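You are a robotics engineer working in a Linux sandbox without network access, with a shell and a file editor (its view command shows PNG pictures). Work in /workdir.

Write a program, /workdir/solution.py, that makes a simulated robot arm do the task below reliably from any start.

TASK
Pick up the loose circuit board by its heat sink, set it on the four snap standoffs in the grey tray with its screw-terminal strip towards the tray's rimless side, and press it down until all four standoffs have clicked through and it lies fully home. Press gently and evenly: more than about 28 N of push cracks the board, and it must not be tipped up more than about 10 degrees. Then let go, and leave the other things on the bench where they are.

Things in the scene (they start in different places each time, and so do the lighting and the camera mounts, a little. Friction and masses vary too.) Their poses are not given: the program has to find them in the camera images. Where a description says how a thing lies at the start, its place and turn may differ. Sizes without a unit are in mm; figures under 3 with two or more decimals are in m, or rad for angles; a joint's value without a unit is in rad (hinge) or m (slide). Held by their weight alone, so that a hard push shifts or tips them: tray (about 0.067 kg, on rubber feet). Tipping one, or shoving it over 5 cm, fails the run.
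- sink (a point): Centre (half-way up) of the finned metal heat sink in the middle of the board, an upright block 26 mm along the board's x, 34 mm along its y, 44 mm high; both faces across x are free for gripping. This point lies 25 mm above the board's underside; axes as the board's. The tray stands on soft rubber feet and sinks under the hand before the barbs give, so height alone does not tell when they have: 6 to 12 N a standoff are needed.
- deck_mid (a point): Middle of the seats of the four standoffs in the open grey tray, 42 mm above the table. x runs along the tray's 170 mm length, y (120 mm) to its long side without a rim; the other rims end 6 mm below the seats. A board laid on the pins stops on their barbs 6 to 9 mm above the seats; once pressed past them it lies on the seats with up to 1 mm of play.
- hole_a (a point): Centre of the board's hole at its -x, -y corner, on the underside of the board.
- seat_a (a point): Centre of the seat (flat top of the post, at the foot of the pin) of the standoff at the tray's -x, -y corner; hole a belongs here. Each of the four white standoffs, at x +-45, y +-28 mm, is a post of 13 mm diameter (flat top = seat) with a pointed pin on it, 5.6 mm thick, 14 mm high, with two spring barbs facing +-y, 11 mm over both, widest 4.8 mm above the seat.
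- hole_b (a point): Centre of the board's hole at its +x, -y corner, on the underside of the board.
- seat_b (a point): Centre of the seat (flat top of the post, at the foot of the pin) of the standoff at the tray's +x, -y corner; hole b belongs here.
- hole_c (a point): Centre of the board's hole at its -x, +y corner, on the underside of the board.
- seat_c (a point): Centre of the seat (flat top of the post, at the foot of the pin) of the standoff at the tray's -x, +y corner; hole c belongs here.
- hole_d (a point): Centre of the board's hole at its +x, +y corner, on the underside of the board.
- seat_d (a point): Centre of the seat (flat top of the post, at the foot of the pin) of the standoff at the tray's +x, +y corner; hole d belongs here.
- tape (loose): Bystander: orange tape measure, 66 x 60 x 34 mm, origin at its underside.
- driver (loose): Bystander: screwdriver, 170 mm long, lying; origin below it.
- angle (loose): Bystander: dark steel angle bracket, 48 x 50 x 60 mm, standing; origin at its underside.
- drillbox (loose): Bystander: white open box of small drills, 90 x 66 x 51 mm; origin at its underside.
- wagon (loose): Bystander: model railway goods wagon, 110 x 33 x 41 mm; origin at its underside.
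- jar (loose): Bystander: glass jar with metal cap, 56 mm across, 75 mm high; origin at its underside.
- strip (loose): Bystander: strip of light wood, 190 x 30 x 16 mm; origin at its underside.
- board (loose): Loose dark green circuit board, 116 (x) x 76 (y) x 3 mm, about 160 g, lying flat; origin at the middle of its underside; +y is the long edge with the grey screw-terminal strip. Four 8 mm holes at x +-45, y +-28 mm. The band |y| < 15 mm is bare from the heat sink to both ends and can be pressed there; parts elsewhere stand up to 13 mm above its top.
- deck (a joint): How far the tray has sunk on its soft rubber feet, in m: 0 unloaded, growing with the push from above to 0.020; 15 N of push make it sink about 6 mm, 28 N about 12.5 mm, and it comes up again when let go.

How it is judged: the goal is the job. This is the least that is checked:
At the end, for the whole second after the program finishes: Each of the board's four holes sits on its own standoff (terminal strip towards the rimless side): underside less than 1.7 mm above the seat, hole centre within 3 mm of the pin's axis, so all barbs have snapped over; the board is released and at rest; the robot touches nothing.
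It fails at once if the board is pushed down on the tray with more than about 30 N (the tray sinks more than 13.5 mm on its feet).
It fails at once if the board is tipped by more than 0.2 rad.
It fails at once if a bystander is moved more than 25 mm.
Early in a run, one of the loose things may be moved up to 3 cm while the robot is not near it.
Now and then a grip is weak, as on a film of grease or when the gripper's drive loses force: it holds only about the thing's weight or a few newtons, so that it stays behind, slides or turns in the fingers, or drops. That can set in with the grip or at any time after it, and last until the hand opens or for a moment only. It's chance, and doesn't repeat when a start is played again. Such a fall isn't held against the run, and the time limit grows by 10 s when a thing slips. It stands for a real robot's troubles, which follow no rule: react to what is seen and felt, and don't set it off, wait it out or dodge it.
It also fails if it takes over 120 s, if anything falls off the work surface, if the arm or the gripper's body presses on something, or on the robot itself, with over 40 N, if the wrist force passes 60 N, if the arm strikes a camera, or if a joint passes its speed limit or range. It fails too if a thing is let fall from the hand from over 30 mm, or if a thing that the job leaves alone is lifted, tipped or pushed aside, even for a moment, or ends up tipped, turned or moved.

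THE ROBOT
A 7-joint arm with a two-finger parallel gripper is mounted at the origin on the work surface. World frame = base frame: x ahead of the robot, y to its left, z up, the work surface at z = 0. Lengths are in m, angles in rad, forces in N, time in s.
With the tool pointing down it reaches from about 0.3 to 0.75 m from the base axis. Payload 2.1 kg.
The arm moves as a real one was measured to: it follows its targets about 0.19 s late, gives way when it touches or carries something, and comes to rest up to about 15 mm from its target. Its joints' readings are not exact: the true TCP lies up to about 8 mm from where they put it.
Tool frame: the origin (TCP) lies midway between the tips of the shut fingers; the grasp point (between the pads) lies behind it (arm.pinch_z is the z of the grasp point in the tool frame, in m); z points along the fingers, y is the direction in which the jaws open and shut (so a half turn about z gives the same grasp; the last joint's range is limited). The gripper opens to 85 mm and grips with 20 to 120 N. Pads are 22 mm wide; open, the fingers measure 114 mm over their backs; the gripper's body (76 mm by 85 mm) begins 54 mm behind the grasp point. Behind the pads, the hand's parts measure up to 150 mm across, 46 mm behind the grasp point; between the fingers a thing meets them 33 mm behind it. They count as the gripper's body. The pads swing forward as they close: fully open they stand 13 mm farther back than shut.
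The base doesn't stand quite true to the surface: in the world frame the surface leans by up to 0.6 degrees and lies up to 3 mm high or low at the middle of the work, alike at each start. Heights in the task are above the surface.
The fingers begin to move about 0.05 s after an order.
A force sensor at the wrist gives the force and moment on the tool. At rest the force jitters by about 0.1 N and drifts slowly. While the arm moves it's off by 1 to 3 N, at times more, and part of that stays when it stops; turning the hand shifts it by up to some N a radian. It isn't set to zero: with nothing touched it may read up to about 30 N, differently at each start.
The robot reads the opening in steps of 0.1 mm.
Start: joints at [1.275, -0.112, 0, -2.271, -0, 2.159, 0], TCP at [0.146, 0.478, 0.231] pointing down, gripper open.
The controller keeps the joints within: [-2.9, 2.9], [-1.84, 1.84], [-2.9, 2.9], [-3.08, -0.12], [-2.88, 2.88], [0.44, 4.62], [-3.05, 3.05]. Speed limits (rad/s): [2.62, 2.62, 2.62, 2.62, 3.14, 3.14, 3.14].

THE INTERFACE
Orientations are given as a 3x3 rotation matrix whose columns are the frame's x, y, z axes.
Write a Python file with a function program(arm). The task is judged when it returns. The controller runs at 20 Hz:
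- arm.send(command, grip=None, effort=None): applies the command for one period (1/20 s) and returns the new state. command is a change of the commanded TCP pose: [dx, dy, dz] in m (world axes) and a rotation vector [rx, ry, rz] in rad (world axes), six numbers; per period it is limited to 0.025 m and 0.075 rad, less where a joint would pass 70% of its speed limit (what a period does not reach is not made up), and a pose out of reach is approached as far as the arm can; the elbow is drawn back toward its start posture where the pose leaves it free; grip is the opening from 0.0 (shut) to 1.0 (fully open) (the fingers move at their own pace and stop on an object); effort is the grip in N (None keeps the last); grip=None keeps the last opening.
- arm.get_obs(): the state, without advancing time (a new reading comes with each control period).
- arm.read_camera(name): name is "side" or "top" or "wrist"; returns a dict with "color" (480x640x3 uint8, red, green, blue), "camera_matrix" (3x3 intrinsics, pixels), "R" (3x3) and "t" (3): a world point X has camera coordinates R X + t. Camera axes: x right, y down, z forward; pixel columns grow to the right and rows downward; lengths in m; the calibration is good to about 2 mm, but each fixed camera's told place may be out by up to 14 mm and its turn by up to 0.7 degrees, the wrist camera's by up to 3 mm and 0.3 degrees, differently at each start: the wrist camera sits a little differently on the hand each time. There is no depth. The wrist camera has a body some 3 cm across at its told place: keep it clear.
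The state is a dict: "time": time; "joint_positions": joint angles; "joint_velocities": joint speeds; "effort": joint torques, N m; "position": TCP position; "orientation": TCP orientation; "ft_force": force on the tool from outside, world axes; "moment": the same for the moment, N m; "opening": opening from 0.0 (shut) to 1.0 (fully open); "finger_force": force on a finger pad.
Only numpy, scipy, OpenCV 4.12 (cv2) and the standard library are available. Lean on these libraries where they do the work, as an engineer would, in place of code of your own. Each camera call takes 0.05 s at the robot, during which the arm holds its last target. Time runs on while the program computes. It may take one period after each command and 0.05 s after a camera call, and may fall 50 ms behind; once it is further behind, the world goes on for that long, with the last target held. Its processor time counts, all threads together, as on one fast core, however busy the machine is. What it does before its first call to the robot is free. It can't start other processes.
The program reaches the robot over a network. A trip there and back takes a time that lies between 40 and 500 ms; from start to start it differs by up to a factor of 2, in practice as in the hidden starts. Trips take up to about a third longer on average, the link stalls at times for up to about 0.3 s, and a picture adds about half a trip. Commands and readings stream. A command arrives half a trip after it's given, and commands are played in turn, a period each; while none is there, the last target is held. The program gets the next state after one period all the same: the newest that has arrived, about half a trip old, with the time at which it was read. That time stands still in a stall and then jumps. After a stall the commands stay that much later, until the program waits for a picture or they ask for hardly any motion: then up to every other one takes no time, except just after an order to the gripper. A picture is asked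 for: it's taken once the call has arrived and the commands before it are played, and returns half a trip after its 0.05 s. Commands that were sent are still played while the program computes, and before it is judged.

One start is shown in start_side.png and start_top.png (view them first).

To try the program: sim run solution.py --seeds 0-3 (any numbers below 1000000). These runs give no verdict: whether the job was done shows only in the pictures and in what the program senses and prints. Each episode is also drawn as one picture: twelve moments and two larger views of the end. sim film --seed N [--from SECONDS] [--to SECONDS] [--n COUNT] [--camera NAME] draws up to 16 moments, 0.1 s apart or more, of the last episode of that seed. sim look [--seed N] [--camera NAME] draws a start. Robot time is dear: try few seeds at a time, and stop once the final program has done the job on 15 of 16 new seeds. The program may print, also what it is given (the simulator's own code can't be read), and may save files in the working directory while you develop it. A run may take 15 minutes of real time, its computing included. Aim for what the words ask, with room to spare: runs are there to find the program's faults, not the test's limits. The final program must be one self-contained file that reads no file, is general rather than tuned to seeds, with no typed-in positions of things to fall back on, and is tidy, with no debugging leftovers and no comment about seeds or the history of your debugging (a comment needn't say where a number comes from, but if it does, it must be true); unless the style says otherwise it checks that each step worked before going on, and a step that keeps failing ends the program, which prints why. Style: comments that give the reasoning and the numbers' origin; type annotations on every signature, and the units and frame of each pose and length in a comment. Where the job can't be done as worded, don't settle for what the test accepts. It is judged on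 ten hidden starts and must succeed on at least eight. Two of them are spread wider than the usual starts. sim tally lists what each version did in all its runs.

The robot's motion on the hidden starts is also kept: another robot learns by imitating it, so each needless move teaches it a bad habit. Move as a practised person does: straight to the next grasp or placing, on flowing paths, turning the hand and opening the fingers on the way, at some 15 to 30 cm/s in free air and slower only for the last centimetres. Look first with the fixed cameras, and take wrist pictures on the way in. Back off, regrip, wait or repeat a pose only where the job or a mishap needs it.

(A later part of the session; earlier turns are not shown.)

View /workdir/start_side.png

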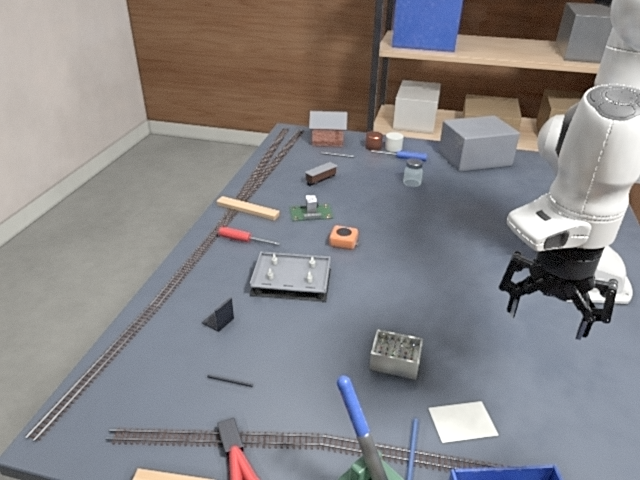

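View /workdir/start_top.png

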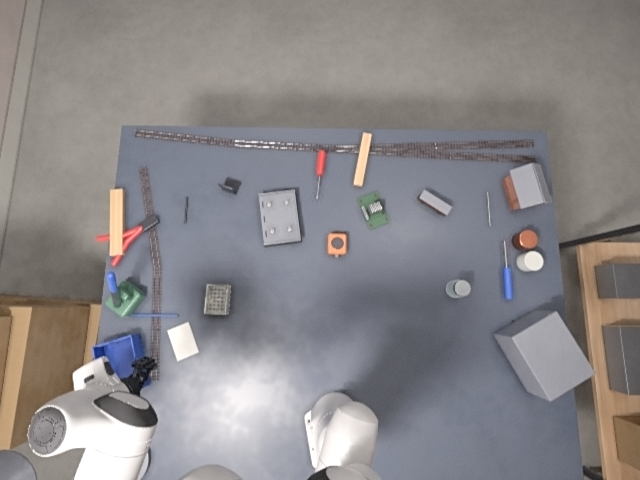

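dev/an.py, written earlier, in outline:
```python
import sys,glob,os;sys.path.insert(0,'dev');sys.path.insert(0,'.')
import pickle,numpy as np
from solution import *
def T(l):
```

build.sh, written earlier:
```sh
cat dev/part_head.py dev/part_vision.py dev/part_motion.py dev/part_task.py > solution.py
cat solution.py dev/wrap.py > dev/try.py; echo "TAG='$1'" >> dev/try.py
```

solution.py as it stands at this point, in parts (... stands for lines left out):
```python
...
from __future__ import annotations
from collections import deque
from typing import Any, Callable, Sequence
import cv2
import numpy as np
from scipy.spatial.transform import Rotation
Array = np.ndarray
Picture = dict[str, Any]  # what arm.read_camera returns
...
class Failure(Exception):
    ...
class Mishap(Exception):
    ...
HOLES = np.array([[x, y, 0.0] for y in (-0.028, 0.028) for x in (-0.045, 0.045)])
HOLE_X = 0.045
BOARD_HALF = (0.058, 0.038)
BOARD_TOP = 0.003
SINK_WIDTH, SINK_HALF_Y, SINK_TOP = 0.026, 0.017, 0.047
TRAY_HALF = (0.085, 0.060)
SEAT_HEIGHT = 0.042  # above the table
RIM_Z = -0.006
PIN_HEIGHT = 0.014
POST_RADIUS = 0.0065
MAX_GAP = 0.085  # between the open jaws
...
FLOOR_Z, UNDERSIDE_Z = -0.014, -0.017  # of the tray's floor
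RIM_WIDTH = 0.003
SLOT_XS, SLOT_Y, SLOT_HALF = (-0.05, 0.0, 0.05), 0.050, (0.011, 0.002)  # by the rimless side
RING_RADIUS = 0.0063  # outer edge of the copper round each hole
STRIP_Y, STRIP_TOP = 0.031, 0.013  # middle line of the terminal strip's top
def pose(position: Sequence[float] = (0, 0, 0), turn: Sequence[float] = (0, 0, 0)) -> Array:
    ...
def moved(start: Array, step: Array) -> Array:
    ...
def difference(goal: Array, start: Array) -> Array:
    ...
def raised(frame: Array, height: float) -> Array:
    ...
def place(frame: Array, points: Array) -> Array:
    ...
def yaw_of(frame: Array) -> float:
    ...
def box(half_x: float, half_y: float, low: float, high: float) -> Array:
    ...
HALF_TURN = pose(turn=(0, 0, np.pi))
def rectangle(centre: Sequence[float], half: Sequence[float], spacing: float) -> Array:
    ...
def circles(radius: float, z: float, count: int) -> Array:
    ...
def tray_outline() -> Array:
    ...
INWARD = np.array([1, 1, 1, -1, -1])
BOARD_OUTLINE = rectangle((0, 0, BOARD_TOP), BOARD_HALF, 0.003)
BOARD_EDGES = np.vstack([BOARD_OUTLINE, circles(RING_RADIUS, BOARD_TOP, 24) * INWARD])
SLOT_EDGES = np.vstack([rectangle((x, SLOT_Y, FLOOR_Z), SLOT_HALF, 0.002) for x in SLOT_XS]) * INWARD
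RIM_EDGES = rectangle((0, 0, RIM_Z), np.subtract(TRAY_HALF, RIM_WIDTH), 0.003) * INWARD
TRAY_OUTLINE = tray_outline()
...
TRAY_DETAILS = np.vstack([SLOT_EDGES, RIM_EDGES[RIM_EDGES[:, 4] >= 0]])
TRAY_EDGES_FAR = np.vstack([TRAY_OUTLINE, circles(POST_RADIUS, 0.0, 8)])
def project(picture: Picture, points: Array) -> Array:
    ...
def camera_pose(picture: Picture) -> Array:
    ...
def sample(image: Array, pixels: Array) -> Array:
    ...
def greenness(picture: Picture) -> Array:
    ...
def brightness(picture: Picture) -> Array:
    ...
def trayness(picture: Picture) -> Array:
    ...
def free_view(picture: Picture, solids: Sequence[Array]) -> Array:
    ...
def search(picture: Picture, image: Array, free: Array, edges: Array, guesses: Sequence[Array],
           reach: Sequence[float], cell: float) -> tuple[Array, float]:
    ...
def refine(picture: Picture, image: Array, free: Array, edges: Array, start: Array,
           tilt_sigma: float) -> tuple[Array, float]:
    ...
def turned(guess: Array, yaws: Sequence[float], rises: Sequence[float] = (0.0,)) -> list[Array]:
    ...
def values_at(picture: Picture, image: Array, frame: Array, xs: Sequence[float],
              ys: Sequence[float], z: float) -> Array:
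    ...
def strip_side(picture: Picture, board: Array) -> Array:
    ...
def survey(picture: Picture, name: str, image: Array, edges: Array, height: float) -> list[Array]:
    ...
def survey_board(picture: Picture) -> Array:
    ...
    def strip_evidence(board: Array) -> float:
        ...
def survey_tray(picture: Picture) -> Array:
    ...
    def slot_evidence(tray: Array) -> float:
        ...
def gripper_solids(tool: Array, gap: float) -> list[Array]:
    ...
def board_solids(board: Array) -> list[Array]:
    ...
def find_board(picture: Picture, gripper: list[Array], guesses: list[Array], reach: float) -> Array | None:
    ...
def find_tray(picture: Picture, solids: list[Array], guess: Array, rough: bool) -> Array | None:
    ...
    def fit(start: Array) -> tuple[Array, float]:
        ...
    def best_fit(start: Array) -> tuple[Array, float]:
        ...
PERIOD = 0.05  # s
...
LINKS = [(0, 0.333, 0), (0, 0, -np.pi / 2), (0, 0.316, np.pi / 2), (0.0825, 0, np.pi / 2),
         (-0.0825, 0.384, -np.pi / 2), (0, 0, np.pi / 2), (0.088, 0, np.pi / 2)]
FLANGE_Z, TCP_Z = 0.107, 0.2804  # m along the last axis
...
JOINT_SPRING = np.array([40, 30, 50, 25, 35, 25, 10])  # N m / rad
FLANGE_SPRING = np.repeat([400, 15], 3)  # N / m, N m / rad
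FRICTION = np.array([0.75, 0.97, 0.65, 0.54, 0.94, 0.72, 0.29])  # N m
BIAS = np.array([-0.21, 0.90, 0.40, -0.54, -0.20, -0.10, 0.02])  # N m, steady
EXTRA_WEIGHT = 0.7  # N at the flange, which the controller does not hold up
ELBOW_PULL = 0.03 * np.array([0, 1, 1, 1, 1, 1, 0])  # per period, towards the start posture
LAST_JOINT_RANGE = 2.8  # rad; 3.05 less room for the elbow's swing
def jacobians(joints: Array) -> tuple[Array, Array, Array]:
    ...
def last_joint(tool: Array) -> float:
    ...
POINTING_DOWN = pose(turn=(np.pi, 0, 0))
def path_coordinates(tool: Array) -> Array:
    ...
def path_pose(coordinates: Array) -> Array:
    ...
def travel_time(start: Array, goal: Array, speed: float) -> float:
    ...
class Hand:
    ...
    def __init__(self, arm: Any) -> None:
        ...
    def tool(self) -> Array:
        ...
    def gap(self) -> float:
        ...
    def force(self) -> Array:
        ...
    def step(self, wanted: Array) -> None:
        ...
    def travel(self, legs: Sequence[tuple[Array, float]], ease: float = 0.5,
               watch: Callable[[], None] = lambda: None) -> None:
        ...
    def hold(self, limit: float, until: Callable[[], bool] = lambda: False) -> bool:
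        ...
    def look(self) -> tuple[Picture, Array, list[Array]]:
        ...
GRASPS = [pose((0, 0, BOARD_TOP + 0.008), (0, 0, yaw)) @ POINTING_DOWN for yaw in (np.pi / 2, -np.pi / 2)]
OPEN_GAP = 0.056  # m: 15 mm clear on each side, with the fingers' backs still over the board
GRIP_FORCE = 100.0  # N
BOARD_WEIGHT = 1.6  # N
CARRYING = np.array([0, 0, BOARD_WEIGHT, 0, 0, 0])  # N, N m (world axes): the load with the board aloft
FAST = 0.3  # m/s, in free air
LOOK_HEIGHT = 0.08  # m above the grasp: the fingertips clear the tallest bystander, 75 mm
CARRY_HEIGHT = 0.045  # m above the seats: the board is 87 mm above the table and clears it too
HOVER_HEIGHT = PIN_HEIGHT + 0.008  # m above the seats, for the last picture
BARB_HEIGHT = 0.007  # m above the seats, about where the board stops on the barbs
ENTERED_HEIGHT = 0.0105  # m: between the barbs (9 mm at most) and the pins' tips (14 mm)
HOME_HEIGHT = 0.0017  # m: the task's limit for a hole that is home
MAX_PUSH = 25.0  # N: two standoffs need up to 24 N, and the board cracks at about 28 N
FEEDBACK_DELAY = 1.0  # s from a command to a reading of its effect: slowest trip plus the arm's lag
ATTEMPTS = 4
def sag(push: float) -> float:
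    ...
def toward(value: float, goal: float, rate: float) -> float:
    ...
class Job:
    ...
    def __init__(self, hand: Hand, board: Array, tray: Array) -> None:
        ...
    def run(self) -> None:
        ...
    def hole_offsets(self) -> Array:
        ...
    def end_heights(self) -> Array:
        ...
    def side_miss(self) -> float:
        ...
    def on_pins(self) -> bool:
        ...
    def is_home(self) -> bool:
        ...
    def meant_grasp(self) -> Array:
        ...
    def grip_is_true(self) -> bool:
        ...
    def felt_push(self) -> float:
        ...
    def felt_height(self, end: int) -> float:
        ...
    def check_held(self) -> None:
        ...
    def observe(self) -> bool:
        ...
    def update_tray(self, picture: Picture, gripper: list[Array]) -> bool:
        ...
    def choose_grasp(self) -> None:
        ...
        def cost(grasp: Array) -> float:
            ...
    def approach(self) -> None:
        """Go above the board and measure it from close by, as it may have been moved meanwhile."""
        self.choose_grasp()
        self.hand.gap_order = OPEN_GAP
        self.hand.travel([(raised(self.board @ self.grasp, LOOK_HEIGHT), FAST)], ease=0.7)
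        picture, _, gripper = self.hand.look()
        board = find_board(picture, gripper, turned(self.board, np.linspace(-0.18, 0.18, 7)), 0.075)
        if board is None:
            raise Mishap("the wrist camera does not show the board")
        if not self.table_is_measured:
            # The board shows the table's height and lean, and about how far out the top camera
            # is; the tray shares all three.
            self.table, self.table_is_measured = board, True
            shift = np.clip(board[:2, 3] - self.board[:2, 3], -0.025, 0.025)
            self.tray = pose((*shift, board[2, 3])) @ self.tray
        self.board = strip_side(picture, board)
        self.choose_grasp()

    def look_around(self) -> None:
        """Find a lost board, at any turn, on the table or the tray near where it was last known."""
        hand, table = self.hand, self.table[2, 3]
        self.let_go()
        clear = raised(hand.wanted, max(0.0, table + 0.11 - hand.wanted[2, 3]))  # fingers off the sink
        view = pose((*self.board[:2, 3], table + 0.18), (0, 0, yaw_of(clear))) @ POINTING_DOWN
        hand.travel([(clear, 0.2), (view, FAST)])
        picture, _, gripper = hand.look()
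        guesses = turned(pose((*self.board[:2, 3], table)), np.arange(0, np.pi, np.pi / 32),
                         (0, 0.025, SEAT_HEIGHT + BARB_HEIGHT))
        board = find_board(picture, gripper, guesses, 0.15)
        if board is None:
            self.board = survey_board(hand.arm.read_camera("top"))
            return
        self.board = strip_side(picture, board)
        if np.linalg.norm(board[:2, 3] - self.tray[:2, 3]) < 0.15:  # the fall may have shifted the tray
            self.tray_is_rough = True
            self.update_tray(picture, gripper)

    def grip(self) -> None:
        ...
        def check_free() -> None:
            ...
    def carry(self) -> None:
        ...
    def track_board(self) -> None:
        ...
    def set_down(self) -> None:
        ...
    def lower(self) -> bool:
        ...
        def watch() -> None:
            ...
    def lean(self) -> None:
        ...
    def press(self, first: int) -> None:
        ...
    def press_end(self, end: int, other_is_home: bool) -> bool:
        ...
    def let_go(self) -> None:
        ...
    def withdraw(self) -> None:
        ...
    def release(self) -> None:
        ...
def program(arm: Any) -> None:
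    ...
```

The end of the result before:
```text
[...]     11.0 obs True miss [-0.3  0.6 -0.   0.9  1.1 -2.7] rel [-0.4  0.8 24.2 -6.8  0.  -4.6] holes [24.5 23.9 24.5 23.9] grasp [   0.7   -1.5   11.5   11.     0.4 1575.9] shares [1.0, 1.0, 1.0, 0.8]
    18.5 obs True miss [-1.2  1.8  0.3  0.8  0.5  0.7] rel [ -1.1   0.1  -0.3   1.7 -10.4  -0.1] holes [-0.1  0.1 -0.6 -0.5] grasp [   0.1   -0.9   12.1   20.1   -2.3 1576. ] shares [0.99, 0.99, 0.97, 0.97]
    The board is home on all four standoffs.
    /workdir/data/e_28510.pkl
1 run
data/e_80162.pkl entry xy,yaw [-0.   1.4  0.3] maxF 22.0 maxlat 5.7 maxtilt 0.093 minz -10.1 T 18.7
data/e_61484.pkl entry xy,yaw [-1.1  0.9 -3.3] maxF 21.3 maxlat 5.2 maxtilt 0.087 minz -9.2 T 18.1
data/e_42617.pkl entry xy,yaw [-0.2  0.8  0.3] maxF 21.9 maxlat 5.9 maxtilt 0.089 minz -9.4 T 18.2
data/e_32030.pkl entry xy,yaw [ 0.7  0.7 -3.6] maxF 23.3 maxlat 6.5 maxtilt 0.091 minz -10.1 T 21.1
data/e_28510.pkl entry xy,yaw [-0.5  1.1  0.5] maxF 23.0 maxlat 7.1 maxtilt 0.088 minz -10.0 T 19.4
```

```bash
cd /workdir; python3 - <<'E'
import sys;sys.path.insert(0,'dev')
from an import *
for f in sorted(glob.glob('data/[bcef]*.pkl')):
    d=pickle.load(open(f,'rb'));L=d['log'];P=d['pics']
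    b0=L[0]['job']['board'];t0=L[0]['job']['tray'];b1=L[P[2]['i']]['job']['board'];t1=next(l['job']['tray'] for l in L if not l['job']['tray_is_rough'])
    print(f,(b1-b0)[:2,3]*1e3,(t1-t0)[:2,3]*1e3,'z',(t1-b1)[2,3]*1e3)
d=pickle.load(open('data/e_61484.pkl','rb'));L=d['log']
for a,b in zip(L[::5],L[3::5]):
    print('%.1f'%a['time'],a['fn'].split('/')[1],'%.0f'%(np.linalg.norm(jacobians(a['joint_positions'])[1][:3]@a['joint_velocities'])*100),end=' | ')
E
```

```bash
cd /workdir; sim film --seed 23 --from 10 --to 19 --n 12 --camera wrist
```

```text
data/b_11107.pkl [17.3 -2.2] [16.7 -7.4] z 44.53740234505793
data/b_42901.pkl [-2.7  6. ] [3.5 9.9] z 38.728400744513884
data/b_96152.pkl [-7.  -2.4] [-1.2 19.5] z 42.71356718556013
data/c_15673.pkl [11.2  5.2] [ 5.1 -3.8] z 44.36573837981862
data/c_2886.pkl [ 4. -1.] [31.9  8.9] z 41.56841352145789
data/c_98498.pkl [ 25.  -20.4] [ 5.7 -3.9] z 40.73484869429622
data/e_28510.pkl [ 4.7 10.2] [-2.1 -4. ] z 44.96554985967272
data/e_32030.pkl [  7.1 -15. ] [-5.2 -8.6] z 39.049189085997675
data/e_42617.pkl [ -5.3 -30.4] [  4.1 -12.7] z 46.654857486573526
data/e_61484.pkl [ -8.  -14.4] [  4.6 -30.7] z 42.74759610006922
data/e_80162.pkl [21.3 13. ] [3.1 5.8] z 45.75118424575107
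data/fdrop_74112.pkl [-22.5  12.7] [-6.4 -4.8] z 41.51795584785626
data/fhalf_89743.pkl [23.2 -2.1] [ 6.1 -3.6] z 40.975433681651985
data/fmiss_24487.pkl [ 31.7 -19.5] [19.1 -1.9] z 42.70218134295319
data/fover_20684.pkl [6.6 0.8] [-3.8  3.7] z 43.27994265764989
data/fstay_80162.pkl [21.3 12.9] [8.9 7.4] z 32.050077198414925
1.0 approach 0 | 1.3 approach 0 | 1.6 approach 1 | 1.8 approach 10 | 2.0 approach 26 | 2.3 approach 31 | 2.6 approach 30 | 2.8 approach 29 | 3.0 approach 29 | 3.3 approach 28 | 3.5 approach 28 | 3.8 approach 28 | 4.1 approach 28 | 4.8 grip 0 | 5.1 grip 0 | 5.3 grip 5 | 5.5 grip 11 | 5.8 grip 10 | 6.1 grip 6 | 6.3 grip 0 | 6.5 carry 1 | 6.8 carry 0 | 7.0 carry 2 | 7.3 carry 9 | 7.5 carry 18 | 7.8 carry 20 | 8.1 carry 32 | 8.3 carry 30 | 8.5 carry 29 | 9.6 set_down 0 | 9.8 set_down 0 | 10.0 set_down 1 | 10.3 set_down 7 | 11.0 lower 0 | 11.3 lower 0 | 11.5 lower 0 | 11.8 lower 2 | 12.0 lower 3 | 12.2 press_end 1 | 12.5 press_end 0 | 12.8 press_end 0 | 13.0 press_end 1 | 13.2 press_end 0 | 13.5 press_end 1 | 13.8 press_end 1 | 14.0 press_end 0 | 14.3 press_end 0 | 14.5 press_end 1 | 14.8 press_end 1 | 15.0 press_end 0 | 15.3 press_end 1 | 15.5 press_end 1 | 15.8 release 0 | 16.0 release 0 | 16.2 release 1 | 16.5 release 1 | 17.3 withdraw 0 | 17.6 withdraw 0 | 17.9 withdraw 0 |
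```

```text
picture: /workdir/pics/part_0_23.png
```

View /workdir/pics/part_0_23.png

```bash
cd /workdir; python3 - <<'E'
s=open('dev/part_task.py').read()
a=s.index("        if not self.table_is_measured:");b=s.index("        self.board = strip_side(picture, board)\n        self.choose_grasp()")
s=s[:a]+'''        if not self.table_is_measured:  # the board still lies flat on it
            self.table, self.table_is_measured = board, True
            self.tray = raised(self.tray, board[2, 3])
'''+s[b:]
open('dev/part_task.py','w').write(s)
E
sh dev/build.sh g; sed -n '1,/^class Job/p' solution.py; awk 'length>110' solution.py | wc -l; for n in $(grep -oE '^[A-Z_, ]+ =' solution.py | tr -d ',=' ); do [ $(grep -cw $n solution.py) -lt 2 ] && echo unused $n; done
```

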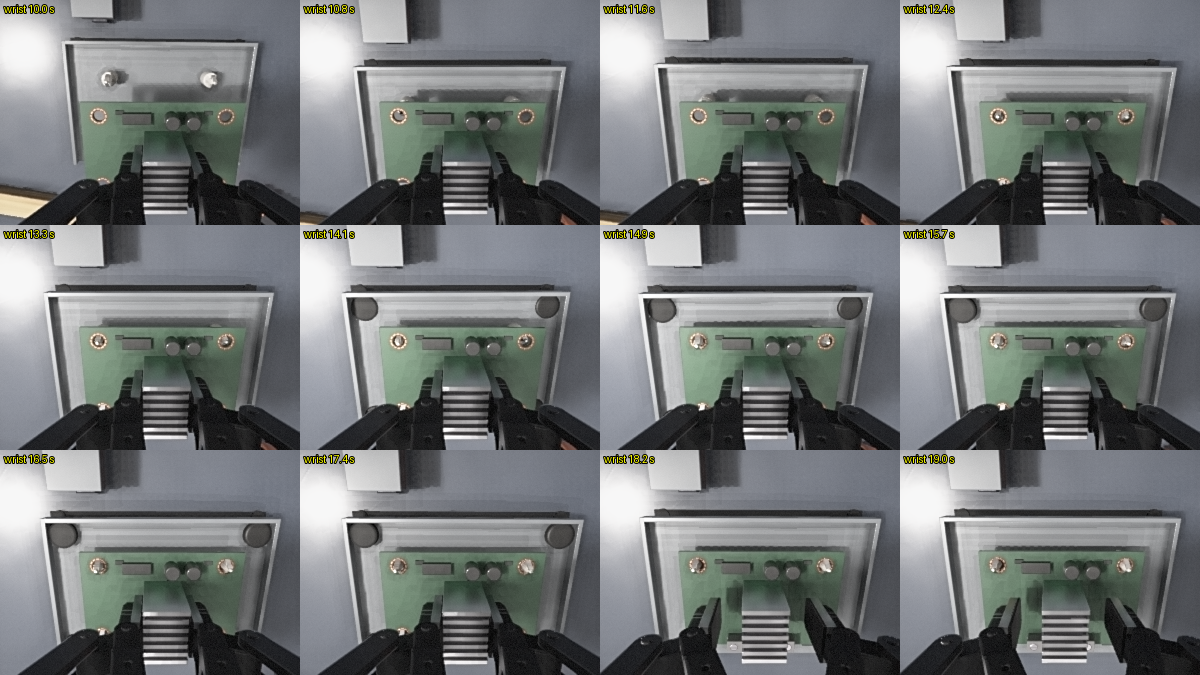

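```text
"""Snap a circuit board onto the four standoffs of a tray.

The top camera finds board and tray roughly; the wrist camera measures each from close by, by
fitting their edges. The board is carried by its heat sink, lowered onto the pins and, in the
same grip, rocked home one end after the other, as all four barbs at once can need more than it
bears. A last picture checks the result.

Poses are 4x4 matrices in metres; "world" is the robot's base frame as the joint readings give it.
"""
from __future__ import annotations

from collections import deque
from typing import Any, Callable, Sequence

import cv2
import numpy as np
from scipy.spatial.transform import Rotation

Array = np.ndarray
Picture = dict[str, Any]  # what arm.read_camera returns

cv2.setNumThreads(1)  # the processor time of all threads counts


class Failure(Exception):
    """A step kept failing; the message says why."""


class Mishap(Exception):
    """The board is not where it was thought to be, and has to be looked for and gripped anew."""


# ---------------------------------------------------------------- geometry

# Sizes from the task description (m), in the board's and the tray's own frames. The
# board's origin is the middle of its underside, the tray's the middle of the seats,
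# so the job is done when the two frames coincide.
HOLES = np.array([[x, y, 0.0] for y in (-0.028, 0.028) for x in (-0.045, 0.045)])
HOLE_X = 0.045
BOARD_HALF = (0.058, 0.038)
BOARD_TOP = 0.003
SINK_WIDTH, SINK_HALF_Y, SINK_TOP = 0.026, 0.017, 0.047
TRAY_HALF = (0.085, 0.060)
SEAT_HEIGHT = 0.042  # above the table
RIM_Z = -0.006
PIN_HEIGHT = 0.014
POST_RADIUS = 0.0065
MAX_GAP = 0.085  # between the open jaws
# Sizes measured in wrist pictures (m, same frames).
FLOOR_Z, UNDERSIDE_Z = -0.014, -0.017  # of the tray's floor
RIM_WIDTH = 0.003
SLOT_XS, SLOT_Y, SLOT_HALF = (-0.05, 0.0, 0.05), 0.050, (0.011, 0.002)  # by the rimless side
RING_RADIUS = 0.0063  # outer edge of the copper round each hole
STRIP_Y, STRIP_TOP = 0.031, 0.013  # middle line of the terminal strip's top


def pose(position: Sequence[float] = (0, 0, 0), turn: Sequence[float] = (0, 0, 0)) -> Array:
    """4x4 pose from a position (m) and a rotation vector (rad), both in the parent frame."""
    result = np.eye(4)
    result[:3, :3] = Rotation.from_rotvec(turn).as_matrix()
    result[:3, 3] = position
    return result


def moved(start: Array, step: Array) -> Array:
    """The pose shifted by step[:3] (m) and turned about its origin by step[3:] (rad), parent axes."""
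    result = pose(start[:3, 3] + step[:3], step[3:])
    result[:3, :3] = result[:3, :3] @ start[:3, :3]
    return result


def difference(goal: Array, start: Array) -> Array:
    """The step (m, rad; parent axes) for which moved(start, step) is the goal."""
    turn = Rotation.from_matrix(goal[:3, :3] @ start[:3, :3].T).as_rotvec()
    return np.r_[goal[:3, 3] - start[:3, 3], turn]


def raised(frame: Array, height: float) -> Array:
    """The pose shifted by a height (m) along the parent's z."""
    return pose((0, 0, height)) @ frame


def place(frame: Array, points: Array) -> Array:
    """Points (m) given in a frame, expressed in that frame's parent."""
    return points @ frame[:3, :3].T + frame[:3, 3]


def yaw_of(frame: Array) -> float:
    """Heading (rad) of a frame's x axis about the parent's z."""
    return float(np.arctan2(frame[1, 0], frame[0, 0]))


def box(half_x: float, half_y: float, low: float, high: float) -> Array:
    """Corners (m) of a box centred on its frame's z axis."""
    return np.array([[x, y, z] for x in (-half_x, half_x) for y in (-half_y, half_y)
                     for z in (low, high)])


HALF_TURN = pose(turn=(0, 0, np.pi))


# ------------------------------------------------------------------ vision
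# A thing is a list of edge points, rows of (x, y, z in m; nx, ny) in its own frame. The
# unit normal points from the side that is brighter in the thing's feature image to the darker.

def rectangle(centre: Sequence[float], half: Sequence[float], spacing: float) -> Array:
    """Edge points round a level rectangle (m), normals outward; the blurred corners are left out."""
    rows = []
    for axis in (0, 1):
        count = max(1, round(2 * half[1 - axis] / spacing))
        for sign in (-1, 1):
            side = np.tile([*centre, 0.0, 0.0], (count, 1))
            side[:, axis] += sign * half[axis]
            side[:, 1 - axis] += half[1 - axis] * ((2 * np.arange(count) + 1) / count - 1)
            side[:, 3 + axis] = sign
            rows.append(side)
    return np.vstack(rows)


def circles(radius: float, z: float, count: int) -> Array:
    """Edge points of a circle (m) round each of the four holes or standoffs, normals outward."""
    angles = np.linspace(0, 2 * np.pi, count, endpoint=False)
    out = np.c_[np.cos(angles), np.sin(angles)]
    return np.vstack([np.c_[hole[:2] + radius * out, np.full(count, z), out] for hole in HOLES])


def tray_outline() -> Array:
    """The rims' outer top edges and, on the rimless +y side, the floor's edge (tray frame)."""
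    edges = rectangle((0, 0, RIM_Z), TRAY_HALF, 0.003)
    edges[edges[:, 4] > 0, 2] = FLOOR_Z
    return edges


INWARD = np.array([1, 1, 1, -1, -1])
BOARD_OUTLINE = rectangle((0, 0, BOARD_TOP), BOARD_HALF, 0.003)
BOARD_EDGES = np.vstack([BOARD_OUTLINE, circles(RING_RADIUS, BOARD_TOP, 24) * INWARD])
SLOT_EDGES = np.vstack([rectangle((x, SLOT_Y, FLOOR_Z), SLOT_HALF, 0.002) for x in SLOT_XS]) * INWARD
RIM_EDGES = rectangle((0, 0, RIM_Z), np.subtract(TRAY_HALF, RIM_WIDTH), 0.003) * INWARD
TRAY_OUTLINE = tray_outline()
# From close by, the slots show, and a rim's top against its shaded inner face. The top camera
# cannot resolve these well, but sees the white posts, which a held board hides from the wrist.
TRAY_DETAILS = np.vstack([SLOT_EDGES, RIM_EDGES[RIM_EDGES[:, 4] >= 0]])
TRAY_EDGES_FAR = np.vstack([TRAY_OUTLINE, circles(POST_RADIUS, 0.0, 8)])


def project(picture: Picture, points: Array) -> Array:
    """Pixels (column, row) of world points (m)."""
    rays = (points @ picture["R"].T + picture["t"]) @ picture["camera_matrix"].T
    return rays[..., :2] / rays[..., 2:]


def camera_pose(picture: Picture) -> Array:
    """The camera's pose (world, m) when the picture was taken."""
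    result = np.eye(4)
    result[:3, :3] = picture["R"].T
    result[:3, 3] = -picture["R"].T @ picture["t"]
    return result


def sample(image: Array, pixels: Array) -> Array:
    """Interpolated values at an (n, m, 2) array of pixels; 0 outside the image."""
    return cv2.remap(image, pixels.astype(np.float32), None, cv2.INTER_LINEAR)


def greenness(picture: Picture) -> Array:
    """How green each pixel is: some 45 on the board, near 0 on everything grey, blue or red."""
    red, green, blue = cv2.split(picture["color"].astype(np.float32))
    return np.clip(2 * green - red - blue, -15, 70)


def brightness(picture: Picture) -> Array:
    """The green channel, in which the grey tray stands out best from the blue-grey table."""
    return picture["color"][..., 1].astype(np.float32)


def trayness(picture: Picture) -> Array:
    """Brightness mixed with hue: glare can make the table as bright as the tray, but not as green."""
    return 0.5 * brightness(picture) + 2 * np.minimum(cv2.GaussianBlur(greenness(picture), (0, 0), 0.8), 15)


def free_view(picture: Picture, solids: Sequence[Array]) -> Array:
    """Image that is 1 except behind the given convex solids (corner points, world, m)."""
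    mask = np.ones(picture["color"].shape[:2], np.float32)
    for corners in solids:
        cv2.fillConvexPoly(mask, cv2.convexHull(project(picture, corners).astype(np.int32)), 0)
    return mask


def search(picture: Picture, image: Array, free: Array, edges: Array, guesses: Sequence[Array],
           reach: Sequence[float], cell: float) -> tuple[Array, float]:
    """Slide the edges in their own plane round each guess; return the best pose and its score.

    Poses are in the world (m). reach is how far to slide along world x and y, and cell the
    step (m). The image is resampled onto the thing's plane, so that one correlation tries
    every shift. The score is the mean agreement of the image's gradient, from -1 to 1.
    """
    eye = camera_pose(picture)[:3, 3]
    margin = int(0.115 / cell)  # the tray's half diagonal, 0.104 m, and some parallax
    half = (np.array(reach) / cell).astype(int) + margin
    level = np.median(edges[:, 2])
    best, plane, fields = (guesses[0], -1.0), None, None
    for guess in guesses:
        centre = guess[:3, 3] + [0, 0, level]
        if plane is None or not np.allclose(centre, plane):
            plane = centre
            grid = np.c_[[cell, 0, 0], [0, cell, 0], centre - np.r_[half * cell, 0]]
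            to_pixels = picture["camera_matrix"] @ (picture["R"] @ grid + np.outer(picture["t"], [0, 0, 1]))
            pixels_per_cell = picture["camera_matrix"][0, 0] * cell / np.linalg.norm(eye - centre)
            smooth = cv2.GaussianBlur(image, (0, 0), 0.6 * pixels_per_cell)
            flat, seen = (cv2.warpPerspective(layer, to_pixels, tuple(2 * half + 1),
                                              flags=cv2.WARP_INVERSE_MAP | cv2.INTER_LINEAR)
                          for layer in (smooth, free))
            slopes = np.dstack([cv2.Sobel(flat, cv2.CV_32F, *axis, scale=1 / 8) for axis in ((1, 0), (0, 1))])
            # Saturating the slope keeps one strong foreign edge from outvoting a whole outline.
            weight = cv2.erode(seen, np.ones((3, 3))) / (np.linalg.norm(slopes, axis=2) + 4)
            fields = slopes * weight[..., None]
        points = place(guess, edges[:, :3])
        points = eye + (points - eye) * (centre[2] - eye[2]) / (points[:, 2:] - eye[2])
        cells = np.clip(np.rint((points - centre)[:, :2] / cell).astype(int) + margin, 0, 2 * margin)
        template = np.zeros((2 * margin + 1, 2 * margin + 1, 2), np.float32)
        np.add.at(template, (cells[:, 1], cells[:, 0]), -edges[:, 3:] @ guess[:2, :2].T / len(edges))
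        _, score, _, where = cv2.minMaxLoc(cv2.matchTemplate(fields, template, cv2.TM_CCORR))
        if score > best[1]:
            best = pose(np.r_[(np.array(where) + margin - half) * cell, 0]) @ guess, score
    return best


def refine(picture: Picture, image: Array, free: Array, edges: Array, start: Array,
           tilt_sigma: float) -> tuple[Array, float]:
    """Fit all six coordinates of a pose (world, m) to the edges seen in the picture.

    Each point looks along its normal for the nearest strong edge, over a range that shrinks
    from round to round. The tilt is held near the start's, within tilt_sigma (rad). Also
    returns the share of the visible points that end within 1.5 px of an edge.
    """
    image = cv2.GaussianBlur(image, (0, 0), 0.8)
    prior = 1 / np.array([0.05, 0.05, 0.05, tilt_sigma, tilt_sigma, 0.5])
    current, share = start, 0.0
    for radius in (12, 8, 5, 4, 3, 3):  # px
        points = place(current, edges[:, :3])
        pixels = project(picture, points)
        along = np.c_[-edges[:, 4], edges[:, 3]] @ current[:3, :2].T
        tangent = project(picture, points + 1e-4 * along) - pixels
        # Seen from above, the outward normal is the tangent turned a quarter in the image.
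        normal = np.c_[-tangent[:, 1], tangent[:, 0]] / np.linalg.norm(tangent, axis=1, keepdims=True)
        offsets = np.arange(-radius - 2, radius + 3)
        probes = pixels[:, None] + offsets[:, None] * normal[:, None]
        visible = sample(free, probes).min(axis=1) > 0.99
        values = sample(image, probes)
        fall = values[:, :-2] - values[:, 2:]
        peak = 1 + np.argmax(fall[:, 1:-1] * np.exp(-0.5 * (offsets[2:-2] / radius) ** 2), axis=1)
        before, top, after = (fall[np.arange(len(edges)), peak + shift] for shift in (-1, 0, 1))
        miss = offsets[peak + 1] + np.clip(0.5 * (after - before) / np.maximum(2 * top - before - after, 1e-3), -1, 1)
        found = visible & (top > 6)  # grey levels over 2 px, above the sensor's noise
        if found.sum() < 30:
            return start, 0.0
        share = float(np.mean((found & (np.abs(miss) < 1.5))[visible]))
        slope = np.column_stack([
            np.sum((project(picture, place(moved(current, 1e-5 * axis), edges[:, :3])) - pixels) * normal, axis=1)
            for axis in np.eye(6)]) / 1e-5
        step = np.zeros(6)
        for _ in range(5):  # reweighted least squares (Cauchy), against stray edges
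            weight = found / np.sqrt(1 + ((miss - slope @ step) / (radius / 4)) ** 2)
            # Neighbouring points share their errors, so each counts as a 2 px measurement.
            step = np.linalg.lstsq(np.vstack([slope * weight[:, None] / 2, np.diag(prior)]),
                                   np.r_[miss * weight / 2, prior * difference(start, current)], rcond=None)[0]
        current = moved(current, step)
    return current, share


def turned(guess: Array, yaws: Sequence[float], rises: Sequence[float] = (0.0,)) -> list[Array]:
    """The pose (world) at each extra height (m) and extra yaw (rad)."""
    return [moved(guess, np.array([0, 0, rise, 0, 0, yaw])) for rise in rises for yaw in yaws]


def values_at(picture: Picture, image: Array, frame: Array, xs: Sequence[float],
              ys: Sequence[float], z: float) -> Array:
    """The image at a level grid of points (m) in a frame (world pose), a row for each y."""
    return sample(image, project(picture, place(frame, np.array([[[x, y, z] for x in xs] for y in ys]))))


def strip_side(picture: Picture, board: Array) -> Array:
    """The board's pose (world, m) from close by, turned by half if +y is not the terminal strip.

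    Only the long edge nearer the camera is judged, as the heat sink and the fingers may hide
    the other. The strip is grey all along; the opposite edge is green with black parts.
    """
    near = board if (np.linalg.inv(board) @ camera_pose(picture))[1, 3] > 0 else board @ HALF_TURN
    green, light = (
        values_at(picture, image, near, np.linspace(-0.021, 0.021, 29), [STRIP_Y], STRIP_TOP)
        / np.median(values_at(picture, image, near, [-0.05, -0.04, 0.04, 0.05], [0, 0.012], BOARD_TOP))
        for image in (greenness(picture), brightness(picture)))
    return near if np.mean((green < 0.5) & (light > 0.65)) > 0.6 else near @ HALF_TURN


def survey(picture: Picture, name: str, image: Array, edges: Array, height: float) -> list[Array]:
    """A thing's two possible poses (world, m), a half turn apart, from the top camera.

    The arm's whole reach ahead of it is searched at the thing's height (m), and then the best
    match finely. With the camera's own error the result is good to some 3 cm.
    """
    free = free_view(picture, [])
    guesses = turned(pose((0.53, 0, height)), np.arange(0, np.pi, np.pi / 24))
    rough, score = search(picture, image, free, edges, guesses, (0.25, 0.48), 0.004)
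    if score < 0.25:  # true matches score about 0.6
        raise Failure(f"the top camera does not show the {name}")
    fine, _ = search(picture, image, free, edges, turned(rough, np.linspace(-0.1, 0.1, 7)), (0.008, 0.008), 0.0015)
    return [fine, fine @ HALF_TURN]


def survey_board(picture: Picture) -> Array:
    """The board's rough pose (world, m) in the top camera's picture."""
    blue = picture["color"][..., 2].astype(np.float32)

    def strip_evidence(board: Array) -> float:
        """For a pose (world, m): the strip's ends hold more blue than green board or black parts."""
        return values_at(picture, blue, board, [-0.021, -0.018, 0.018, 0.021], [STRIP_Y], STRIP_TOP).mean()

    return max(survey(picture, "board", greenness(picture), BOARD_OUTLINE, 0.0), key=strip_evidence)


def survey_tray(picture: Picture) -> Array:
    """The tray's rough pose (world, m) in the top camera's picture."""
    light = brightness(picture)

    def slot_evidence(tray: Array) -> float:
        """For a pose (world, m): slots differ from the floor between them; a rim is alike all along."""
        ys = SLOT_Y + np.linspace(-0.004, 0.004, 9)
        slots, gaps = (values_at(picture, light, tray, np.add.outer(xs, [-0.005, 0, 0.005]).ravel(), ys, FLOOR_Z)
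                       for xs in (SLOT_XS, (-0.025, 0.025)))
        return np.abs(gaps.mean(axis=1) - slots.mean(axis=1)).max()

    return max(survey(picture, "tray", trayness(picture), TRAY_EDGES_FAR, SEAT_HEIGHT), key=slot_evidence)


def gripper_solids(tool: Array, gap: float) -> list[Array]:
    """Boxes (corners, world, m) round the fingers and their links, at a tool pose and jaw gap (m)."""
    back = 0.013 * (gap / MAX_GAP) ** 2  # the pads swing back as they open
    fingers = [box(0.0125, 0.007, -0.045, 0.002) + [0, side * (gap / 2 + 0.006), -back] for side in (-1, 1)]
    links = box(0.019, 0.08, -0.09, -0.042 - back)
    return [place(tool, solid) for solid in (*fingers, links)]


def board_solids(board: Array) -> list[Array]:
    """Boxes (corners, world, m) round the heat sink, the strip and the plate, 1 mm oversize."""
    return [place(board, solid) for solid in (
        box(SINK_WIDTH / 2 + 0.001, SINK_HALF_Y + 0.001, BOARD_TOP, SINK_TOP),
        box(0.026, 0.006, BOARD_TOP, STRIP_TOP) + [0, STRIP_Y, 0],
        box(*np.add(BOARD_HALF, 0.001), 0, BOARD_TOP))]


def find_board(picture: Picture, gripper: list[Array], guesses: list[Array], reach: float) -> Array | None:
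    """The board's pose (world, m) but for a half turn, within reach (m) of a guess, or None."""
    image = greenness(picture)
    board, _ = search(picture, image, free_view(picture, gripper), BOARD_EDGES, guesses,
                      (reach, reach), 0.002 if reach < 0.1 else 0.003)
    for _ in range(2):  # the second round starts from the board's true tilt
        free = free_view(picture, gripper + board_solids(board)[:1])
        board, share = refine(picture, image, free, BOARD_EDGES, board, tilt_sigma=0.2)
    return board if share > 0.7 else None


def find_tray(picture: Picture, solids: list[Array], guess: Array, rough: bool) -> Array | None:
    """The tray's pose (world, m) in a wrist picture, or None; a rough guess may be 5 cm out."""
    free, light = free_view(picture, solids), brightness(picture)

    def fit(start: Array) -> tuple[Array, float]:
        """Refine a pose (world, m). Of a wall facing the camera, the light shows the top or the foot."""
        eye = (np.linalg.inv(start) @ camera_pose(picture))[:2, 3]
        feet = TRAY_OUTLINE.copy()
        feet[np.sum((eye - feet[:, :2]) * feet[:, 3:], axis=1) > 0, 2] = UNDERSIDE_Z
        return max((refine(picture, light, free, np.vstack([outline, TRAY_DETAILS]), start, tilt_sigma=0.02)
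                    for outline in (TRAY_OUTLINE, feet)), key=lambda fitted: fitted[1])

    def best_fit(start: Array) -> tuple[Array, float]:
        """Search and fit at several heights round a start (world, m), and keep the best match.

        The shadow at the foot of a rim looks like the edge of a tray that lies a centimetre
        lower. Such a fit matches fewer edges, and is also marked down for its height.
        """
        image, edges = trayness(picture), np.vstack([TRAY_OUTLINE, TRAY_DETAILS])
        fits = [fit(search(picture, image, free, edges, turned(start, np.linspace(-0.075, 0.075, 7), [rise]),
                           (0.055, 0.055), 0.0015)[0])
                for rise in (-0.003, 0.001, 0.005)]
        return max(fits, key=lambda fitted: fitted[1] - 0.1 * ((fitted[0][2, 3] - start[2, 3]) / 0.01) ** 2)

    if not rough:
        tray, share = fit(guess)
        if share > 0.92:
            return tray
    tray, share = best_fit(guess)
    if rough and share < 0.8:  # the guess may have the rimless side the wrong way round
        other, other_share = best_fit(guess @ HALF_TURN)
        if other_share > max(0.85, share + 0.2):
            tray, share = other, other_share
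    return tray if share > 0.5 else None


# ------------------------------------------------------------------ the arm

PERIOD = 0.05  # s
# Modified Denavit-Hartenberg rows (a in m, d in m, alpha in rad) of a Franka arm. With the
# TCP 0.2804 m along the last axis they reproduce the reported TCP pose.
LINKS = [(0, 0.333, 0), (0, 0, -np.pi / 2), (0, 0.316, np.pi / 2), (0.0825, 0, np.pi / 2),
         (-0.0825, 0.384, -np.pi / 2), (0, 0, np.pi / 2), (0.088, 0, np.pi / 2)]
FLANGE_Z, TCP_Z = 0.107, 0.2804  # m along the last axis
# The arm acts like springs at the joints and at the flange, with dry friction in
# the joints. These values reproduce logged slow moves to about a millimetre.
JOINT_SPRING = np.array([40, 30, 50, 25, 35, 25, 10])  # N m / rad
FLANGE_SPRING = np.repeat([400, 15], 3)  # N / m, N m / rad
FRICTION = np.array([0.75, 0.97, 0.65, 0.54, 0.94, 0.72, 0.29])  # N m
BIAS = np.array([-0.21, 0.90, 0.40, -0.54, -0.20, -0.10, 0.02])  # N m, steady
EXTRA_WEIGHT = 0.7  # N at the flange, which the controller does not hold up
ELBOW_PULL = 0.03 * np.array([0, 1, 1, 1, 1, 1, 0])  # per period, towards the start posture
LAST_JOINT_RANGE = 2.8  # rad; 3.05 less room for the elbow's swing


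def jacobians(joints: Array) -> tuple[Array, Array, Array]:
    """TCP pose (world, m) and the 6x7 Jacobians of the TCP and the flange, at joint angles (rad)."""
    frame, axes, origins = np.eye(4), np.zeros((7, 3)), np.zeros((7, 3))
    for index, ((a, d, alpha), angle) in enumerate(zip(LINKS, joints)):
        ca, sa, c, s = np.cos(alpha), np.sin(alpha), np.cos(angle), np.sin(angle)
        frame = frame @ np.array([[c, -s, 0, a], [s * ca, c * ca, -sa, -sa * d],
                                  [s * sa, c * sa, ca, ca * d], [0, 0, 0, 1]])
        axes[index], origins[index] = frame[:3, 2], frame[:3, 3]
    at_tcp, at_flange = (np.r_[np.cross(axes, origins[6] + z * axes[6] - origins).T, axes.T]
                         for z in (TCP_Z, FLANGE_Z))
    frame[:3, 3] += TCP_Z * axes[6]
    return frame, at_tcp, at_flange


def last_joint(tool: Array) -> float:
    """About the last joint's angle (rad) at a tool pose (world) that points down."""
    return float((np.arctan2(tool[1, 3], tool[0, 3]) - yaw_of(tool) + np.pi) % (2 * np.pi) - np.pi)


POINTING_DOWN = pose(turn=(np.pi, 0, 0))


def path_coordinates(tool: Array) -> Array:
    """A tool pose as position (world, m), tilt (rotation vector, rad) and yaw (rad).

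    The yaw is unwrapped as the last joint is, so that a straight line between two sets of
    coordinates turns the hand the way round that the joint allows.
    """
    yaw = np.arctan2(tool[1, 3], tool[0, 3]) - last_joint(tool)
    return np.r_[difference(tool, pose(turn=(0, 0, yaw)) @ POINTING_DOWN), yaw]


def path_pose(coordinates: Array) -> Array:
    """The tool pose (world, m) for a set of path coordinates."""
    return moved(pose(turn=(0, 0, coordinates[6])) @ POINTING_DOWN, coordinates[:6])


def travel_time(start: Array, goal: Array, speed: float) -> float:
    """Time (s) between two tool poses (world) at a speed (m/s), or longer if the turn needs it."""
    step = path_coordinates(goal) - path_coordinates(start)
    # The controller passes 1.5 rad/s for the hand and 2.2 rad/s for the last joint.
    return max(np.linalg.norm(step[:3]) / speed, np.linalg.norm(step[3:]) / 1.3,
               abs(last_joint(goal) - last_joint(start)) / 1.7, PERIOD)


class Hand:
    """Drives the TCP along wanted poses, aiming beside them by what friction and load take up."""

    def __init__(self, arm: Any) -> None:
        self.arm = arm
        self.state = arm.get_obs()
        self.wanted = self.tool  # pose (world, m) where the TCP should be
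        self.target = self.tool  # pose (world, m) that the controller has been sent
        self.posture = self.state["joint_positions"].copy()  # rad
        self.joints = self.posture.copy()  # rad, for the wanted pose
        self.sliding = np.zeros(7)  # which way each joint last moved, -1 to 1
        self.load = np.zeros(6)  # N, N m (world axes) that the TCP is to exert
        self.gap_order, self.effort = MAX_GAP, 40.0  # m, N
        # A picture's pose is that of its moment. Taken at rest, it gives the camera's mount.
        self.tool_in_camera = np.linalg.inv(camera_pose(arm.read_camera("wrist"))) @ self.tool

    @property
    def tool(self) -> Array:
        """The newest reading of the TCP's pose (world, m)."""
        result = pose(self.state["position"])
        result[:3, :3] = self.state["orientation"]
        return result

    @property
    def gap(self) -> float:
        """The newest reading of the gap between the jaws (m)."""
        return self.state["opening"] * MAX_GAP

    @property
    def force(self) -> Array:
        """The newest reading of the force on the tool (N, world axes), with the sensor's offset."""
        return self.state["ft_force"]

    def step(self, wanted: Array) -> None:
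        """Spend one period going to a wanted TCP pose (world, m) close to the last."""
        self.wanted = wanted
        reached, at_tcp, at_flange = jacobians(self.joints)
        inverse = np.linalg.pinv(at_tcp)
        pull = ELBOW_PULL * (self.posture - self.joints)
        change = pull + inverse @ (difference(wanted, reached) - at_tcp @ pull)
        self.joints = self.joints + change
        # Friction is taken to reverse over 2 mrad of travel, and in no less than four periods.
        self.sliding = np.clip(self.sliding + np.clip(change / 0.001, -0.5, 0.5), -1, 1)
        spring = np.diag(JOINT_SPRING) + at_flange.T * FLANGE_SPRING @ at_flange
        torque = FRICTION * self.sliding - BIAS + EXTRA_WEIGHT * at_flange[2] + at_tcp.T @ self.load
        command = difference(moved(wanted, at_tcp @ np.linalg.solve(spring, torque)), self.target)
        # Kept just inside the controller's limits, so that self.target stays true.
        command /= max(1, np.linalg.norm(command[:3]) / 0.024, np.linalg.norm(command[3:]) / 0.073)
        self.target = moved(self.target, command)
        self.state = self.arm.send(command, grip=self.gap_order / MAX_GAP, effort=self.effort)

    def travel(self, legs: Sequence[tuple[Array, float]], ease: float = 0.5,
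               watch: Callable[[], None] = lambda: None) -> None:
        """Pass through legs of (TCP pose in the world, speed in m/s) and stop at the last.

        The straight legs are smoothed over the time ease (s), which rounds the start, the
        corners and the stop. watch is called after every period.
        """
        rows, start = [path_coordinates(self.wanted)[None]], self.wanted
        for goal, speed in legs:
            count = int(np.ceil(travel_time(start, goal, speed) / PERIOD))
            rows.append(np.linspace(rows[-1][-1], path_coordinates(goal), count + 1)[1:])
            start = goal
        window = np.hanning(round(ease / PERIOD) + 2)[1:-1]
        padded = np.pad(np.vstack(rows), ((len(window) - 2, len(window) - 1), (0, 0)), mode="edge")
        for coordinates in np.apply_along_axis(np.convolve, 0, padded, window / window.sum(), "valid"):
            self.step(path_pose(coordinates))
            watch()

    def hold(self, limit: float, until: Callable[[], bool] = lambda: False) -> bool:
        """Stay put for limit (s), or until a condition holds; tell whether it did."""
        for _ in range(round(limit / PERIOD)):
            self.step(self.wanted)
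            if until():
                return True
        return False

    def look(self) -> tuple[Picture, Array, list[Array]]:
        """A wrist picture, with the TCP's pose and the gripper's solids (world, m) at that moment."""
        picture = self.arm.read_camera("wrist")
        self.state = self.arm.get_obs()
        tool = camera_pose(picture) @ self.tool_in_camera
        return picture, tool, gripper_solids(tool, self.gap)


# ------------------------------------------------------------------ the job

# The two TCP poses (board frame, m) that put the jaws on the heat sink's faces across x. The
# tips stay 8 mm above the board, so that nearly the whole pad bears the rocking moment.
GRASPS = [pose((0, 0, BOARD_TOP + 0.008), (0, 0, yaw)) @ POINTING_DOWN for yaw in (np.pi / 2, -np.pi / 2)]
OPEN_GAP = 0.056  # m: 15 mm clear on each side, with the fingers' backs still over the board
GRIP_FORCE = 100.0  # N
BOARD_WEIGHT = 1.6  # N
CARRYING = np.array([0, 0, BOARD_WEIGHT, 0, 0, 0])  # N, N m (world axes): the load with the board aloft
FAST = 0.3  # m/s, in free air
LOOK_HEIGHT = 0.08  # m above the grasp: the fingertips clear the tallest bystander, 75 mm
CARRY_HEIGHT = 0.045  # m above the seats: the board is 87 mm above the table and clears it too
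HOVER_HEIGHT = PIN_HEIGHT + 0.008  # m above the seats, for the last picture
BARB_HEIGHT = 0.007  # m above the seats, about where the board stops on the barbs
ENTERED_HEIGHT = 0.0105  # m: between the barbs (9 mm at most) and the pins' tips (14 mm)
HOME_HEIGHT = 0.0017  # m: the task's limit for a hole that is home
MAX_PUSH = 25.0  # N: two standoffs need up to 24 N, and the board cracks at about 28 N
FEEDBACK_DELAY = 1.0  # s from a command to a reading of its effect: slowest trip plus the arm's lag
ATTEMPTS = 4


def sag(push: float) -> float:
    """How far (m) the tray sinks under a push (N): the line through 6 mm at 15 N, 12.5 mm at 28 N."""
    return max(0.0, (push - 3) / 2000)


def toward(value: float, goal: float, rate: float) -> float:
    """A value after one period of moving towards a goal at a rate (its unit per s)."""
    return value + float(np.clip(goal - value, -rate * PERIOD, rate * PERIOD))


class Job:
6
```

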